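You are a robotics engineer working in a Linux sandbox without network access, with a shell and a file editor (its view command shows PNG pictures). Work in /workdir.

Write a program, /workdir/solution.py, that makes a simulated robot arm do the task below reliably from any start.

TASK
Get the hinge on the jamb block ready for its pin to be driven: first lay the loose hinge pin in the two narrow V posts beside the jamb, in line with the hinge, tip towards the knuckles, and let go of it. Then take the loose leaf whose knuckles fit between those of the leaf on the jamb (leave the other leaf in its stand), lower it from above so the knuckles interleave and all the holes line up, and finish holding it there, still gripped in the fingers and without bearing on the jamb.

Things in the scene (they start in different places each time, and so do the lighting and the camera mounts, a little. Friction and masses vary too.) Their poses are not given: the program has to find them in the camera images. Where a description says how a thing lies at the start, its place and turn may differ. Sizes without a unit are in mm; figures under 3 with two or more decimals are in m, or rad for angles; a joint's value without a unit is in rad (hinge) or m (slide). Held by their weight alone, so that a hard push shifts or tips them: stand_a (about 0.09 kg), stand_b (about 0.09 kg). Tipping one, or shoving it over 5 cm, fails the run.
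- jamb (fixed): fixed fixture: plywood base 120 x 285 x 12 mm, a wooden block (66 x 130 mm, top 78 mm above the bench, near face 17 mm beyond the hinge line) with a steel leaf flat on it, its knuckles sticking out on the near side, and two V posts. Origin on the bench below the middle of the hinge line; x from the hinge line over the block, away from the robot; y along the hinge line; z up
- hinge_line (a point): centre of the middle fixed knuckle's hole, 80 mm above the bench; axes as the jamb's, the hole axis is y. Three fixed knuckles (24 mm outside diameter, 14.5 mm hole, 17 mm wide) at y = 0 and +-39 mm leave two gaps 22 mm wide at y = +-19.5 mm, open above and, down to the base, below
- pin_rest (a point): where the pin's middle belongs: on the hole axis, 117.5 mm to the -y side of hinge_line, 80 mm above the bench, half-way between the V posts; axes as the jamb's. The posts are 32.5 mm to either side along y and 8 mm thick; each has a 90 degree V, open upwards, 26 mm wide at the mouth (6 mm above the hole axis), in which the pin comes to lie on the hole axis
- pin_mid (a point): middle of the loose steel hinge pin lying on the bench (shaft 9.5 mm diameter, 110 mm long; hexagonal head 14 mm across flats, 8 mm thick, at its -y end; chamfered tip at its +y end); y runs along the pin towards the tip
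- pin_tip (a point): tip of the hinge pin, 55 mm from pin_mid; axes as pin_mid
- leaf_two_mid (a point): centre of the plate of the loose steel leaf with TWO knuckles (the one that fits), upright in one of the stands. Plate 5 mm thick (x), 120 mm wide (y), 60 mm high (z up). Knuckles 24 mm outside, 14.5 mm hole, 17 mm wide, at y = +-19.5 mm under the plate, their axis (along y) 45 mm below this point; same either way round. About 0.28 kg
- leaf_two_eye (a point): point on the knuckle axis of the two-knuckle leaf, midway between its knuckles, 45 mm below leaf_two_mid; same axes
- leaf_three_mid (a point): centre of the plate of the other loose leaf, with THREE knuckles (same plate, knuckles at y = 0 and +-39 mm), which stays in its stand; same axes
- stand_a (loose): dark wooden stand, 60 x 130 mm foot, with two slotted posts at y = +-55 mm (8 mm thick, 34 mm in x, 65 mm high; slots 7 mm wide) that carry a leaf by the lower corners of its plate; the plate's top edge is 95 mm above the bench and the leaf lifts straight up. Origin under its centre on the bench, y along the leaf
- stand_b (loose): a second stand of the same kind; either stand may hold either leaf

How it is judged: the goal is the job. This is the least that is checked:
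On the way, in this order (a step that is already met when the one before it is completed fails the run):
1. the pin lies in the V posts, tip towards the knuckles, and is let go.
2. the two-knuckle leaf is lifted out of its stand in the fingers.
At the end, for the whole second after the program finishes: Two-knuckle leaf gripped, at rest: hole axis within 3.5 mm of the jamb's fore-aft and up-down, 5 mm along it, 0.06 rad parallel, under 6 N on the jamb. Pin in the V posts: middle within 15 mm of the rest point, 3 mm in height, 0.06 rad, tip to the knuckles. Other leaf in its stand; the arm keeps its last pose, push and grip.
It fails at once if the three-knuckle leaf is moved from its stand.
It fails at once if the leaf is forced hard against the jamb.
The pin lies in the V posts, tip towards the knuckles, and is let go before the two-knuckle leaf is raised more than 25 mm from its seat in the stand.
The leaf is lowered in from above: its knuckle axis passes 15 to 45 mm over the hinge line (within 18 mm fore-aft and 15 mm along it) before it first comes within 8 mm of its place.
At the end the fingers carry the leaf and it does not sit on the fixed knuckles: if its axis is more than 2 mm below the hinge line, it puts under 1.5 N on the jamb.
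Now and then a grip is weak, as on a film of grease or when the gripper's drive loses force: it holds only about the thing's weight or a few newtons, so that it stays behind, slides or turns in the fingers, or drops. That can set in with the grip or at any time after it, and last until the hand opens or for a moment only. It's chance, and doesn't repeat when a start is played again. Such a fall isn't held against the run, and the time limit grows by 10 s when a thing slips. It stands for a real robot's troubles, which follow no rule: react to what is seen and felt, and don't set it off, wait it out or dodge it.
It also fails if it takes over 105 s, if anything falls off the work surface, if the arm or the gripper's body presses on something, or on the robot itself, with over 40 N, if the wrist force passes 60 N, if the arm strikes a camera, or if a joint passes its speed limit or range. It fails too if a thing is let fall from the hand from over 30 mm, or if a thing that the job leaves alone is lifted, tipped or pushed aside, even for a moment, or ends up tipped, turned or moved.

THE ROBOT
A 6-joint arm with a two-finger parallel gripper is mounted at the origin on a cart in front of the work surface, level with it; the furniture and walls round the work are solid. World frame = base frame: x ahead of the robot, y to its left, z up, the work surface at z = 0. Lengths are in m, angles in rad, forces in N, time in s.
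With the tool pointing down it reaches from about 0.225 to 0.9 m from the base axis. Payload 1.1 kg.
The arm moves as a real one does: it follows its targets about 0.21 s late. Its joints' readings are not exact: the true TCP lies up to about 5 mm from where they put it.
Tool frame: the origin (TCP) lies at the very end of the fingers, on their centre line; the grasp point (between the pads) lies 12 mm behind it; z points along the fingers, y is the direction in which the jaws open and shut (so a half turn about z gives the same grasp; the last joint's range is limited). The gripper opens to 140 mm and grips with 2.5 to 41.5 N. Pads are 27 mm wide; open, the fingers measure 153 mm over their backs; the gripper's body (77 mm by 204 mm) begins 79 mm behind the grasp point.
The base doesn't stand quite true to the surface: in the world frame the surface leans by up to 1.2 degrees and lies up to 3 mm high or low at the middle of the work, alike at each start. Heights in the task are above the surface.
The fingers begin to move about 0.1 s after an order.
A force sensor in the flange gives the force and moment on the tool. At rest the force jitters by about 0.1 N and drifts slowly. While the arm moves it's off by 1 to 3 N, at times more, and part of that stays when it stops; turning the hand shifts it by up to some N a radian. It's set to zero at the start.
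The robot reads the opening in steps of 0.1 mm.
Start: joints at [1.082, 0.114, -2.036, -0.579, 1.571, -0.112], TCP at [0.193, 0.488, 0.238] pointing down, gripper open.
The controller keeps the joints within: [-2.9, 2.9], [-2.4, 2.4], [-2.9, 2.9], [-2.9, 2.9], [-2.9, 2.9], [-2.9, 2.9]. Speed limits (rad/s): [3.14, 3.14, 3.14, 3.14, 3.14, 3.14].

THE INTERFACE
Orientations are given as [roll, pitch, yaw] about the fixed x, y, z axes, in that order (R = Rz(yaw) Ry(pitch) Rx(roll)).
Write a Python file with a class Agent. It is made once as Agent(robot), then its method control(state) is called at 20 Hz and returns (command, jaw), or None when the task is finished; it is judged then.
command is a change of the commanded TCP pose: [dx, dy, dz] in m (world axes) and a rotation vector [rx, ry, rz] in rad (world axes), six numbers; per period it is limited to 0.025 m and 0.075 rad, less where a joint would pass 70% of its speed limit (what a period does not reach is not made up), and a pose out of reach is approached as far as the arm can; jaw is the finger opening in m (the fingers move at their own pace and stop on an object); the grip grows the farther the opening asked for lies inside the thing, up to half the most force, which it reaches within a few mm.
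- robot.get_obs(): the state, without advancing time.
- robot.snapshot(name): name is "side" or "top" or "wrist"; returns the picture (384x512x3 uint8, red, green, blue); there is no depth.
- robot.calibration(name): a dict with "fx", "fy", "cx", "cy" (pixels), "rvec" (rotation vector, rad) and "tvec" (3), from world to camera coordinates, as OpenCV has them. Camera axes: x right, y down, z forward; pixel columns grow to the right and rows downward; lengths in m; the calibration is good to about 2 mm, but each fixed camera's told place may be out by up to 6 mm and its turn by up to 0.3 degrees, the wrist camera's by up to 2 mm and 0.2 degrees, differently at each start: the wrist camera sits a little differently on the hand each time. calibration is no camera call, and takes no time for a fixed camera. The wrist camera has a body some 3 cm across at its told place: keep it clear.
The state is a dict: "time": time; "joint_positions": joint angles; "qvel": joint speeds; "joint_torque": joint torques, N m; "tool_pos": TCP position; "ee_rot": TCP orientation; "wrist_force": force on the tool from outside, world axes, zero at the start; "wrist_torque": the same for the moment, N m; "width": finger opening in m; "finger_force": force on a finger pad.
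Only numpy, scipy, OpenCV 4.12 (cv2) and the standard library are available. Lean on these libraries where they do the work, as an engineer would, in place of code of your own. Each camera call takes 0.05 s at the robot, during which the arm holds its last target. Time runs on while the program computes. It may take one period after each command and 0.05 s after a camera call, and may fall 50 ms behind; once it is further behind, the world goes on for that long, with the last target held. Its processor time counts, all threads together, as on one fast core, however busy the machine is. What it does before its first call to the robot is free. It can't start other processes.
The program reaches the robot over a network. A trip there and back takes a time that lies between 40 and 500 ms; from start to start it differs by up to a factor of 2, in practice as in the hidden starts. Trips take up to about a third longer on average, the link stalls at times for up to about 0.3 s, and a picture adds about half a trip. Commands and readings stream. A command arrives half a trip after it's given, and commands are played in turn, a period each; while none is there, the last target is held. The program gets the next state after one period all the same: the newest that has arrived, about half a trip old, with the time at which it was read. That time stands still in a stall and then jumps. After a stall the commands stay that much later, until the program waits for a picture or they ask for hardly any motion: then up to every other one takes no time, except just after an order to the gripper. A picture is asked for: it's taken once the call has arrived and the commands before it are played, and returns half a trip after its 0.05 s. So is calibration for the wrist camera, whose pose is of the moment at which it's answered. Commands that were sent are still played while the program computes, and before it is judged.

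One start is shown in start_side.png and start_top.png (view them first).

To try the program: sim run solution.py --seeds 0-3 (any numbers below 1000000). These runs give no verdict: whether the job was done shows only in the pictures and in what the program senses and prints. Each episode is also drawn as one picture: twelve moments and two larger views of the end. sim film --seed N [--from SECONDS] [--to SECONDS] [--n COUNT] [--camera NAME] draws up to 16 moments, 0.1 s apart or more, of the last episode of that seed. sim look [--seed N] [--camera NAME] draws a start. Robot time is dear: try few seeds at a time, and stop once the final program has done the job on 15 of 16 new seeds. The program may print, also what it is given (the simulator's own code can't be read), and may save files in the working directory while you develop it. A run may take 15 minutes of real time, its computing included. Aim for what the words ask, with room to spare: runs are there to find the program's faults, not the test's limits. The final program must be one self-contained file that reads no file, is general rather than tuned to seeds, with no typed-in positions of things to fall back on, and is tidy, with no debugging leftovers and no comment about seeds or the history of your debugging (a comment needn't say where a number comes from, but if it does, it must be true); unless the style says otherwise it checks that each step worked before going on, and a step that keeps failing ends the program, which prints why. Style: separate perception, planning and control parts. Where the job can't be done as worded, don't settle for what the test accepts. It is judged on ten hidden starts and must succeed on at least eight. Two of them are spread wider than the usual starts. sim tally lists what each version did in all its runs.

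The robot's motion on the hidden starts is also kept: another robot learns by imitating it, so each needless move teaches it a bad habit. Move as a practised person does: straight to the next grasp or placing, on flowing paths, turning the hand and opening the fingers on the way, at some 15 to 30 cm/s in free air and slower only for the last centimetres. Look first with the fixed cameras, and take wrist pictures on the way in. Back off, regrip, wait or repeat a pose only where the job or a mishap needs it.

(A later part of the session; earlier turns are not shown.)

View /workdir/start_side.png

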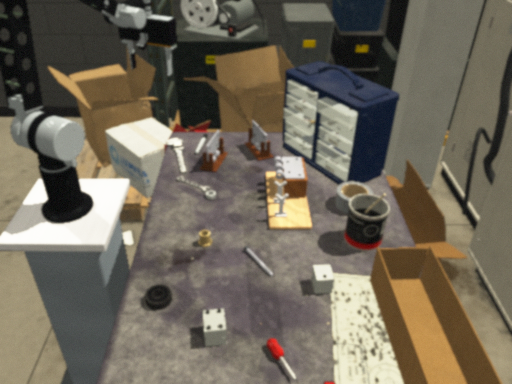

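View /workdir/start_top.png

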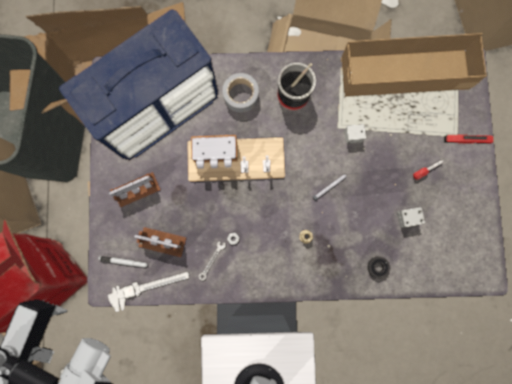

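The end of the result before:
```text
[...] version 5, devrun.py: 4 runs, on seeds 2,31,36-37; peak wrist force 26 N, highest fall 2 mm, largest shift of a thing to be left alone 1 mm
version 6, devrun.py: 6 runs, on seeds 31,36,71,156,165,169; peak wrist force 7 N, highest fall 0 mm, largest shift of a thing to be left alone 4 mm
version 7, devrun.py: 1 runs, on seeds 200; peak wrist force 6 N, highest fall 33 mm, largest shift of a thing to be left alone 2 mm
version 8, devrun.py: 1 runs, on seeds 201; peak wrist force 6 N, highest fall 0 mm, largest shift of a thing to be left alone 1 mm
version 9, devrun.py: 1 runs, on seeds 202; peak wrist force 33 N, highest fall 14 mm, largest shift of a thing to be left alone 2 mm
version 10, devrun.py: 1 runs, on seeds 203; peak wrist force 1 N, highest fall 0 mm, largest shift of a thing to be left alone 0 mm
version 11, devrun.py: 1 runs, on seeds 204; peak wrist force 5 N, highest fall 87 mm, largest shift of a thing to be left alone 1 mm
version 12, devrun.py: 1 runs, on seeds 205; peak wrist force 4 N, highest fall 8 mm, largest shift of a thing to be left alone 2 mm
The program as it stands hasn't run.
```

```bash
cd /workdir; cat last.txt | tail -30; cat > t12.py <<'E'
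exec(open('dev2.py').read())
d=pickle.load(open('data/s203.pkl','rb'))
for n in d['notes']: print(n['name'],show(n['pin']) if 'pin' in n else '')
n=[n for n in d['notes'] if n['name']=='pin'][0];t=d['notes'][0]
p=d['pics'][n['pic']];v=WristView(p['im'],d['wrist'],inv(n['tool'])@n['cam'],n['tool'],p['obs']['width'])
tile([draw(v,p['im'],[Body(PIN,x)],v.hand,k=3) for x in (n['pin'],t['pin'])],W=2100)
E
python3 t12.py; sed -n '/np.set_print/,$p' dev.py
```

View /workdir/a.png

```text
seed 205: ran (31.27 s, 1.27 s of it while the program computed)
  peaks (forces smoothed over 0.04 s; joint_speed as a share of its limit): {'wrist_N': 4.4, 'joint_speed': 0.32}
  printed:
    FILE data/r_179922359959434.pkl
    0.5 top pin=[ 532.1 -285.5    6.    -1.7    0.5 -110.7] head=0.2 q 0.69 0.22
    leafgrip [427.4 248.8   2.9] [  0.   0. -10. 180.   0.  90.] gap 128
    5.7 pin pin=[ 531.3 -287.2    0.8   -1.7    0.5 -110.7] d=[ 1.9  0.  -0. ] head=0.43 mount=[  80.4   20.2 -172.8] q 0.96 0.75
       lower dF 1.6 short 0.0
    11.4 posts jamb=[511.3  32.4  -0.8   0.7   0.2  -8.8] s=0.94 d=[-0.   0.   0.2 -1.1] err=[ 1.7  2.9 40.5 -1.2  0.1 -0.5] lag=[-0.2 -0.2 -0.6] Fz=-0.25 q 0.96 0.94
       lower dF 1.1 short 0.0
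    15.6 check ok=1.0 q
    16.3 leaf stand=[425.9 245.2   1.4   0.6   0.2   3.3] rel=[-0.3  0.1 65.1 -0.  -0.3 -0. ] q 0.93 0.88
       lower dF 1.4 short 0.0
    21.2 hinge jamb=[511.8  31.3  -0.8   0.7   0.4  -8.8] s=0.93 d=[ 0.   0.3  2.1 -0. ] err=[-31.8   2.1  63.1  -0.1  -0.2   0.1] lag=[-0.3  0.3 -0.9] Fz=-2.38 q 0.91 0.93
    INJECT at 22.4 [512.4  29.6 128.4]
       lower dF 2.9 short 19.1
    23.7 hinge jamb=[511.8  31.7   0.1   0.8   0.3  -8.8] s=0.83 d=[  0.   -2.7 -21.   -2.3] err=[ 0.1 -4.5 -2.4 -2.4  0.2 -0.1] lag=[-0.4  0.  -1.4] Fz=0.14 q 0.87 0.83
       lower dF 0.2 short -0.6
       lower dF 2.6 short 0.0
    27.4 hinge jamb=[512.1  31.6   0.1   0.7   0.2  -8.8] s=0.94 d=[ 0.  -1.5 -2.7 -0.2] err=[-0.5 -1.6 -3.  -0.2  0.1  0. ] lag=[-0.3  0.2 -1.1] Fz=-0.91 q 0.90 0.94
       lower dF 0.6 short 0.0
    Trouble with the leaf: it does not settle in line with the hinge.
    Stopped: the leaf step failed 1 times.
seed 205 drawn, picture: /workdir/pics/film_26_205.png
1 run
top [ 450.68 -332.8     5.92   -1.12   -0.68   97.86]
pin [ 456.84 -341.57   17.17   -1.12   -0.68   97.77]
np.set_printoptions(precision=2,suppress=True,linewidth=200)
def campose(c): return inv(frame(c['tvec'],c['rvec']))
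def toolpose(o):
    T=np.eye(4);T[:3,:3]=Rotation.from_euler('xyz',o['ee_rot']).as_matrix();T[:3,3]=o['tool_pos'];return T
def draw(view,im,bodies,others=(),k=4,crop=None):
    o=cv2.resize((255*(im[...,::-1]/255.)**.7).astype(np.uint8),None,fx=k,fy=k,interpolation=cv2.INTER_CUBIC)
    allp=[]
    for b in bodies:
        e=outline(view,b,[x for x in list(bodies)+list(others) if x is not b]);px=view.project(apply(b.pose,e.points))
        if not len(px): continue
        off,m=find_edges(view,e,px,2);allp.append(px)
        for p,n,f,mm in zip(px,e.normals,off,m):
            cv2.circle(o,tuple(((p+.5)*k-.5).round().astype(int)),1,(0,255,0) if mm>0 and abs(f)<.6 else (0,200,255) if mm>0 else (0,0,255),-1)
    if crop is None and allp:
        a=np.vstack(allp);lo=np.maximum(a.min(0)-15,0).astype(int);hi=(a.max(0)+15).astype(int);crop=(*lo,*hi)
    if crop is None: return o
    return o[crop[1]*k:crop[3]*k,crop[0]*k:crop[2]*k]
def tile(ims,name='a.png',W=2000):
    rows=[];r=[];w=0
    for i in ims:
        if w+i.shape[1]>W and r: rows.append(r);r=[];w=0
        r.append(i);w+=i.shape[1]
    rows.append(r);W=max(sum(i.shape[1] for i in r) for r in rows);out=[]
    for r in rows:
        h=max(i.shape[0] for i in r);x=np.hstack([np.pad(i,((0,h-i.shape[0]),(0,0),(0,0))) for i in r]);out.append(np.pad(x,((0,0),(0,W-x.shape[1]),(0,0))))
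    cv2.imwrite(name,np.vstack(out))
def show(T): 
    t=twist(T);return np.r_[t[:3]*1e3,np.degrees(Rotation.from_matrix(T[:3,:3]).as_euler('xyz'))]
def binding(parts,pts):
    """for each point: two corner indices (in stacked corners) and fraction"""
    C=np.vstack([c for c,_ in parts])*MM;pairs=[];o=0
    for c,_ in parts:
        pairs+=[(o+i,o+j) for i in range(len(c)) for j in range(i)];o+=len(c)
    pairs=np.array(pairs);a=C[pairs[:,0]];d=C[pairs[:,1]]-a;out=[]
    for p in pts:
        f=np.clip(((p-a)*d).sum(1)/(d*d).sum(1),0,1);k=np.argmin(np.linalg.norm(a+f[:,None]*d-p,axis=1));out.append((*pairs[k],f[k]))
    out=np.array(out);return out[:,0].astype(int),out[:,1].astype(int),out[:,2:]
def calibrate(build,g0,gsig,obs,nposes,psig,reaches=(5,3,2,1.5)):
    """obs: list of dict(view,pose,k(pose idx),arg,others)"""
    g=np.array(g0,float);D=np.zeros((nposes,6));n=len(g)
    for reach in reaches:
        data=[]
        for o in obs:
            parts=build(g,o.get('arg'));b=Body(Model(parts),o['pose']@frame(*D[o['k']].reshape(2,3)))
            e=outline(o['view'],b,o.get('others',[]));px=o['view'].project(apply(b.pose,e.points));off,m=find_edges(o['view'],e,px,reach)
            data.append((binding(parts,e.points),px+off[:,None]*e.normals,e.normals,np.sqrt(m*e.length/8)))
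        def res(x,raw=False):
            r=[]
            for o,((i,j,f),tg,nr,w) in zip(obs,data):
                C=np.vstack([c for c,_ in build(x[:n],o.get('arg'))])*MM;p=C[i]*(1-f)+C[j]*f
                T=o['pose']@frame(*x[n:].reshape(-1,6)[o['k']].reshape(2,3))
                e=((o['view'].project(apply(T,p))-tg)*nr).sum(1);s=reach/3
                r.append(e[w>0] if raw else w/.3*s*np.sign(e)*np.sqrt(np.log1p((e/s)**2)))
            if raw: return np.concatenate(r)
            return np.r_[np.concatenate(r),(x[:n]-g0)/gsig,(x[n:].reshape(-1,6)/psig).ravel()]
        s=least_squares(res,np.r_[g,D.ravel()],x_scale='jac',max_nfev=30);g=s.x[:n];D=s.x[n:].reshape(-1,6)
    print('median abs res',np.median(abs(res(s.x,True))),'sd',np.sqrt(np.diag(np.linalg.inv(s.jac.T@s.jac)))[:n])
    return g,D
```

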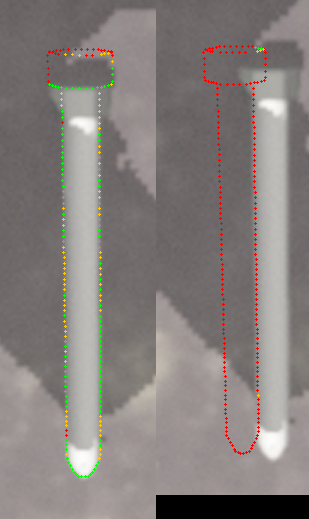

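```bash
cd /workdir; cat > t12.py <<'E'
exec(open('dev2.py').read())
ims=[]
for s in (203,205,31):
  d=pickle.load(open(f'data/s{s}.pkl','rb'))
  n=[n for n in d['notes'] if n['name']=='pin'][0];t=d['notes'][0]
  p=d['pics'][n['pic']];v=WristView(p['im'],d['wrist'],inv(n['tool'])@n['cam'],n['tool'],p['obs']['width'])
  ims+=[draw(v,p['im'],[],v.hand,k=5,crop=(195,100,265,305)),draw(v,p['im'],[Body(PIN,n['pin'])],v.hand,k=5,crop=(195,100,265,305))]
tile(ims,W=2100)
for f in sorted(glob.glob('data/s[0-9]*.pkl')):
  d=pickle.load(open(f,'rb'))
  for n in [n for n in d['notes'] if n['name']=='pin'][:2]:
    P=n['pin'][:3,3];print(f,show(n['pin'])[:3],'rel to lean %.1f'%((P[2]-0.011*P[1]+0.004*(P[0]-.5))*1e3),show(inv(n['tool'])@n['cam'])[:3], [round(m['jamb'][2,3]*1e3,1) for m in d['notes'] if m['name']=='posts'])
E
python3 t12.py
```

View /workdir/a.png

```text
data/s0.pkl [ 456.7  -233.8     2.92] rel to lean 5.3 [  83.02   18.42 -172.83] [np.float64(-1.6)]
data/s1.pkl [ 544.38 -379.45   -1.35] rel to lean 3.0 [  82.7    20.42 -173.  ] [np.float64(-2.1)]
data/s156.pkl [ 365.32 -267.81    0.86] rel to lean 3.3 [  82.73   18.72 -174.07] [np.float64(-0.6)]
data/s165.pkl [ 526.92 -364.36   -0.18] rel to lean 3.9 [  81.33   19.57 -174.43] [np.float64(-2.1)]
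data/s169.pkl [ 520.85 -203.65    1.85] rel to lean 4.2 [  81.89   20.27 -172.95] [np.float64(0.3)]
data/s2.pkl [ 414.95 -293.9    -2.15] rel to lean 0.7 [  83.27   18.97 -173.67] [np.float64(-0.3)]
data/s200.pkl [ 553.96 -223.67    1.17] rel to lean 3.8 [  81.59   19.69 -174.01] [np.float64(-0.8)]
data/s200.pkl [425.09 -82.66  11.59] rel to lean 12.2 [  81.59   19.69 -174.01] [np.float64(-0.8)]
data/s201.pkl [ 424.94 -212.15    1.46] rel to lean 3.5 [  81.94   19.63 -174.02] [np.float64(-1.8)]
data/s202.pkl [ 483.69 -269.68    3.26] rel to lean 6.2 [  83.44   20.08 -174.05] [np.float64(0.0)]
data/s203.pkl [ 456.84 -341.57   17.17] rel to lean 20.8 [  82.38   18.88 -175.23] []
data/s204.pkl [ 468.02 -261.55    2.3 ] rel to lean 5.0 [  82.12   19.66 -173.94] [np.float64(-0.4)]
data/s205.pkl [ 531.34 -287.24    0.83] rel to lean 4.1 [  80.4    20.2  -172.79] [np.float64(-0.8)]
data/s3.pkl [ 471.55 -370.15    1.2 ] rel to lean 5.2 [  81.89   19.   -172.64] [np.float64(-1.5)]
data/s31.pkl [ 539.01 -219.87    2.22] rel to lean 4.8 [  80.81   17.86 -173.11] [np.float64(-1.7)]
data/s36.pkl [ 576.97 -158.34    1.84] rel to lean 3.9 [  81.59   18.39 -174.23] [np.float64(-0.1)]
data/s37.pkl [ 552.64 -305.89    0.83] rel to lean 4.4 [  82.31   19.75 -174.43] [np.float64(-0.3)]
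data/s71.pkl [ 507.15 -277.96    0.64] rel to lean 3.7 [  82.62   19.35 -173.46] [np.float64(0.1)]
data/s71.pkl [ 506.63 -278.23    1.64] rel to lean 4.7 [  82.62   19.35 -173.46] [np.float64(0.1)]
```

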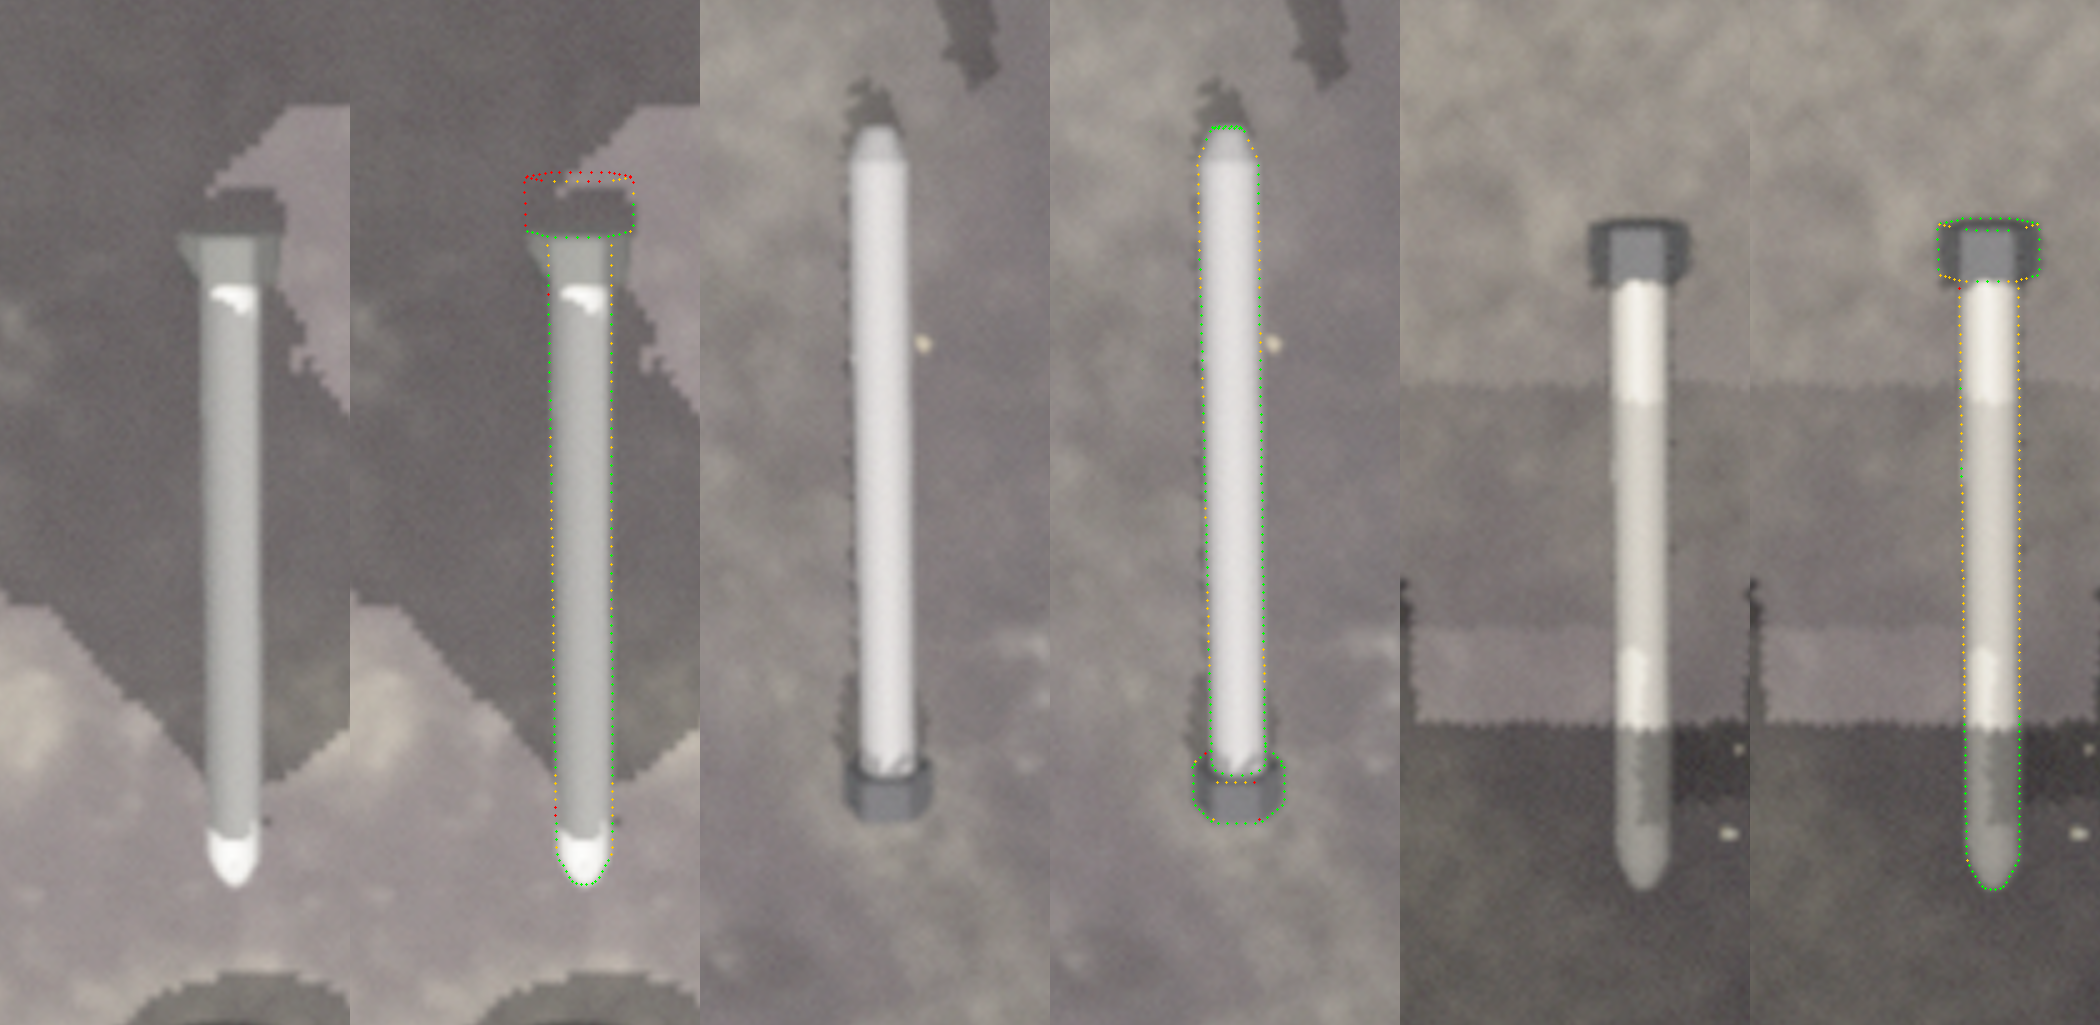

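```bash
cd /workdir; cp -r src src_v12; python3 - <<'E'
import re
def sub(f,a,b):
    s=open(f).read();assert a in s,(f,a);open(f,'w').write(s.replace(a,b))
sub('src/3_top.py',"BENCH_LEAN = (0.011, 0.004, 0)      # the bench's lean against the arm's base, measured with the wrist camera","BENCH_TOP = frame(rotvec=(0.011, 0.004, 0))     # its lean against the arm's base, measured with the wrist camera")
sub('src/3_top.py',"frame((x, y, 0), BENCH_LEAN) @ frame(rotvec=(0, 0, yaw))","BENCH_TOP @ frame((x, y, 0), (0, 0, yaw))")
sub('src/1_models.py',"def pin_parts():","def pin_parts(head):")
sub('src/1_models.py',"(-63, -55)), DARK_STEEL)]","(-63, -55)), head)]")
sub('src/1_models.py',"JAMB, STAND, PIN = Model(jamb_parts()), Model(stand_parts()), Model(pin_parts(), 1.5 * MM)","JAMB, STAND = Model(jamb_parts()), Model(stand_parts())\nPIN, PIN_LIT = (Model(pin_parts(head), 1.5 * MM) for head in (DARK_STEEL, LIT_STEEL))   # the head's shade varies")
sub('src/1_models.py',"DARK_STEEL, BLACK, GREY = (-0.35, -0.1), (-1.5, 0), (0, -0.05)","DARK_STEEL, LIT_STEEL, BLACK, GREY = (-0.35, -0.1), (0.3, -0.1), (-1.5, 0), (0, -0.05)")
E
cat > t13.py <<'E'
exec(open('dev2.py').read())
ims=[]
for f in sorted(glob.glob('data/s[0-9]*.pkl')):
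  d=pickle.load(open(f,'rb'))
  tp=d['pics'][0];tv=View(tp['im'],d['top'],campose(d['top']));j=find_jamb(tv);pin=find_pin(tv,j,find_stands(tv))
  n=[n for n in d['notes'] if n['name']=='pin'][0]
  p=d['pics'][n['pic']];v=WristView(p['im'],d['wrist'],inv(n['tool'])@n['cam'],n['tool'],p['obs']['width'])
  out=[];t0=time.process_time();sp=(0.01,0.01,0.0015,0.002,0.002,0.05);oth=[j,*v.hand]
  for b in (pin,end_for_end(pin)):
    for m in (PIN,PIN_LIT):
      sh=span(.018,.0015);b1=search(v,Body(m,b.pose),oth,grid(sh,sh,about_z=span(.025,.025)))
      b2,q=refine(v,b1,oth,b1.pose,sp,(5,3,2,1.5));out.append((b2,q))
  print(f[5:],'top ev %.2f'%head_evidence(tv,pin.pose),' | '.join('q%.2f ev%5.2f y%5.1f z%5.1f'%(q,head_evidence(v,b.pose),*show(inv(n['pin'])@b.pose)[1:3]) for b,q in out),'%.2f'%(time.process_time()-t0))
E
python3 t13.py; cat t9.py
```

```text
s0.pkl top ev 0.27 q0.93 ev 0.31 y -0.1 z -1.0 | q0.98 ev 0.32 y -0.1 z -0.9 | q0.73 ev-0.47 y -3.2 z -1.2 | q0.92 ev-0.67 y -7.3 z -1.9 0.17
s1.pkl top ev 0.22 q0.97 ev 0.43 y  0.3 z  1.1 | q0.98 ev 0.43 y  0.3 z  0.9 | q0.75 ev-0.67 y -6.4 z  0.4 | q0.93 ev-0.67 y -6.3 z  0.4 0.16
s156.pkl top ev 0.12 q0.88 ev 0.20 y  0.1 z  0.3 | q0.98 ev 0.19 y  0.1 z  0.2 | q0.78 ev-0.20 y -2.6 z  0.8 | q0.93 ev-0.25 y -6.7 z -0.2 0.16
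s165.pkl top ev 0.25 q0.93 ev 0.27 y -0.0 z  0.0 | q0.99 ev 0.28 y -0.0 z  0.2 | q0.74 ev-0.40 y -2.8 z  0.1 | q0.95 ev-0.64 y -7.1 z -0.7 0.17
s169.pkl top ev 0.25 q0.98 ev 0.77 y  0.0 z -0.2 | q0.99 ev 0.76 y  0.2 z -0.3 | q0.74 ev-0.73 y  1.4 z  0.3 | q0.90 ev 0.04 y -6.5 z  0.2 0.16
s2.pkl top ev 0.35 q0.95 ev 0.57 y -0.4 z  3.4 | q0.98 ev 0.56 y -0.3 z  3.3 | q0.71 ev-0.48 y  0.9 z  3.4 | q0.82 ev-0.48 y  1.0 z  3.4 0.16
s200.pkl top ev 0.12 q0.91 ev 0.33 y  0.0 z  0.1 | q0.96 ev 0.32 y  0.0 z -0.1 | q0.72 ev-0.34 y -2.7 z  0.1 | q0.90 ev-0.34 y -2.7 z  0.1 0.16
s201.pkl top ev 0.33 q0.95 ev 0.23 y  0.0 z  0.1 | q0.95 ev 0.23 y  0.0 z  0.1 | q0.74 ev-0.30 y -2.5 z  0.6 | q0.93 ev-0.36 y -6.9 z -0.2 0.16
s202.pkl top ev 0.04 q0.97 ev 0.31 y  0.3 z -1.9 | q1.00 ev 0.31 y  0.2 z -1.9 | q0.77 ev 0.01 y -6.5 z -2.0 | q0.87 ev 0.02 y -6.5 z -1.3 0.17
s203.pkl top ev 0.13 q0.81 ev-0.23 y 10.2 z-16.6 | q0.95 ev-0.23 y 10.2 z-16.6 | q0.74 ev-0.22 y  3.5 z-16.2 | q0.84 ev-0.21 y  3.5 z-15.8 0.17
s204.pkl top ev 0.10 q0.97 ev 0.32 y  0.1 z -0.5 | q0.99 ev 0.32 y  0.4 z -0.7 | q0.72 ev-0.34 y  1.5 z -0.8 | q0.82 ev-0.34 y  1.5 z -0.8 0.16
s205.pkl top ev 0.22 q0.96 ev 0.43 y -0.0 z -0.0 | q0.95 ev 0.43 y -0.0 z  0.1 | q0.76 ev-0.45 y -2.5 z -0.1 | q0.94 ev-0.44 y -7.0 z -0.5 0.16
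s3.pkl top ev 0.19 q0.95 ev 0.38 y  0.2 z -0.8 | q0.96 ev 0.37 y  0.4 z -1.1 | q0.74 ev-0.34 y -6.4 z -1.4 | q0.85 ev-0.34 y -6.4 z -1.3 0.15
s31.pkl top ev 0.25 q0.96 ev 0.63 y  0.1 z -0.4 | q0.99 ev 0.62 y  0.2 z -0.6 | q0.78 ev-0.31 y -6.7 z -0.7 | q0.88 ev-0.30 y -6.7 z -0.5 0.16
s36.pkl top ev 0.15 q0.95 ev 0.49 y  0.0 z  0.0 | q0.94 ev 0.48 y  0.0 z -0.3 | q0.75 ev-0.26 y -7.0 z -0.3 | q0.93 ev-0.26 y -7.0 z -0.3 0.16
s37.pkl top ev 0.33 q0.97 ev 0.78 y  0.0 z -0.2 | q0.96 ev 0.76 y  0.1 z -0.3 | q0.74 ev-0.53 y  1.7 z  0.6 | q0.86 ev-0.23 y -6.6 z -0.5 0.16
s71.pkl top ev 0.20 q0.93 ev 0.45 y  0.0 z  0.0 | q0.96 ev 0.45 y  0.0 z  0.2 | q0.73 ev-0.52 y -2.8 z  0.4 | q0.92 ev-0.52 y -7.2 z -0.3 0.17
exec(open('dev2.py').read())
g=pickle.load(open(sorted(glob.glob('data/g_*.pkl'))[2],'rb'));cal=g['top_cal']
src=open('src/3_top.py').read();a=src.index('def find_pin');b=src.index('    merit, pin =')
exec(src[a:b].replace('find_pin','cands')+"    return sorted(rivals,key=lambda r:-r[0])")
V=[(int(f[10:-4]),View(cv2.imread(f)[...,::-1].copy(),cal,campose(cal))) for f in glob.glob('looks/top_*.png')]
rows=[]
for s,v in V:
    t=time.time();S=find_stands(v);J=find_jamb(v);r=cands(v,[(x.pose@LEAF_SEAT)[:3,3] for x in S]);t=time.time()-t
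    C=find_cabinet(v);gr=choose_leaf_grip(S[0].pose@LEAF_SEAT,C,[J,Body(LEAF_THREE,S[1].pose@LEAF_SEAT)])
    rows.append((s,r[0][0],r[0][1].position[1],r[1][0],t,*[two_knuckle_evidence(v,x.pose@LEAF_SEAT,[x]) for x in S],settle_on_bench(v,J)[1],*J.position[:2],show(J.pose)[5],*S[0].position[:2],show(S[0].pose)[5],show(gr)[4],clearance(NARROW_HAND,[S[0].pose@LEAF_SEAT@gr],C)*1e3))
rows=np.array(rows);print(np.percentile(rows,[0,3,50,97,100],axis=0));print(rows[np.argsort(rows[:,-1])[:8]]);print(np.mean(abs(rows[:,-2])>1))
```

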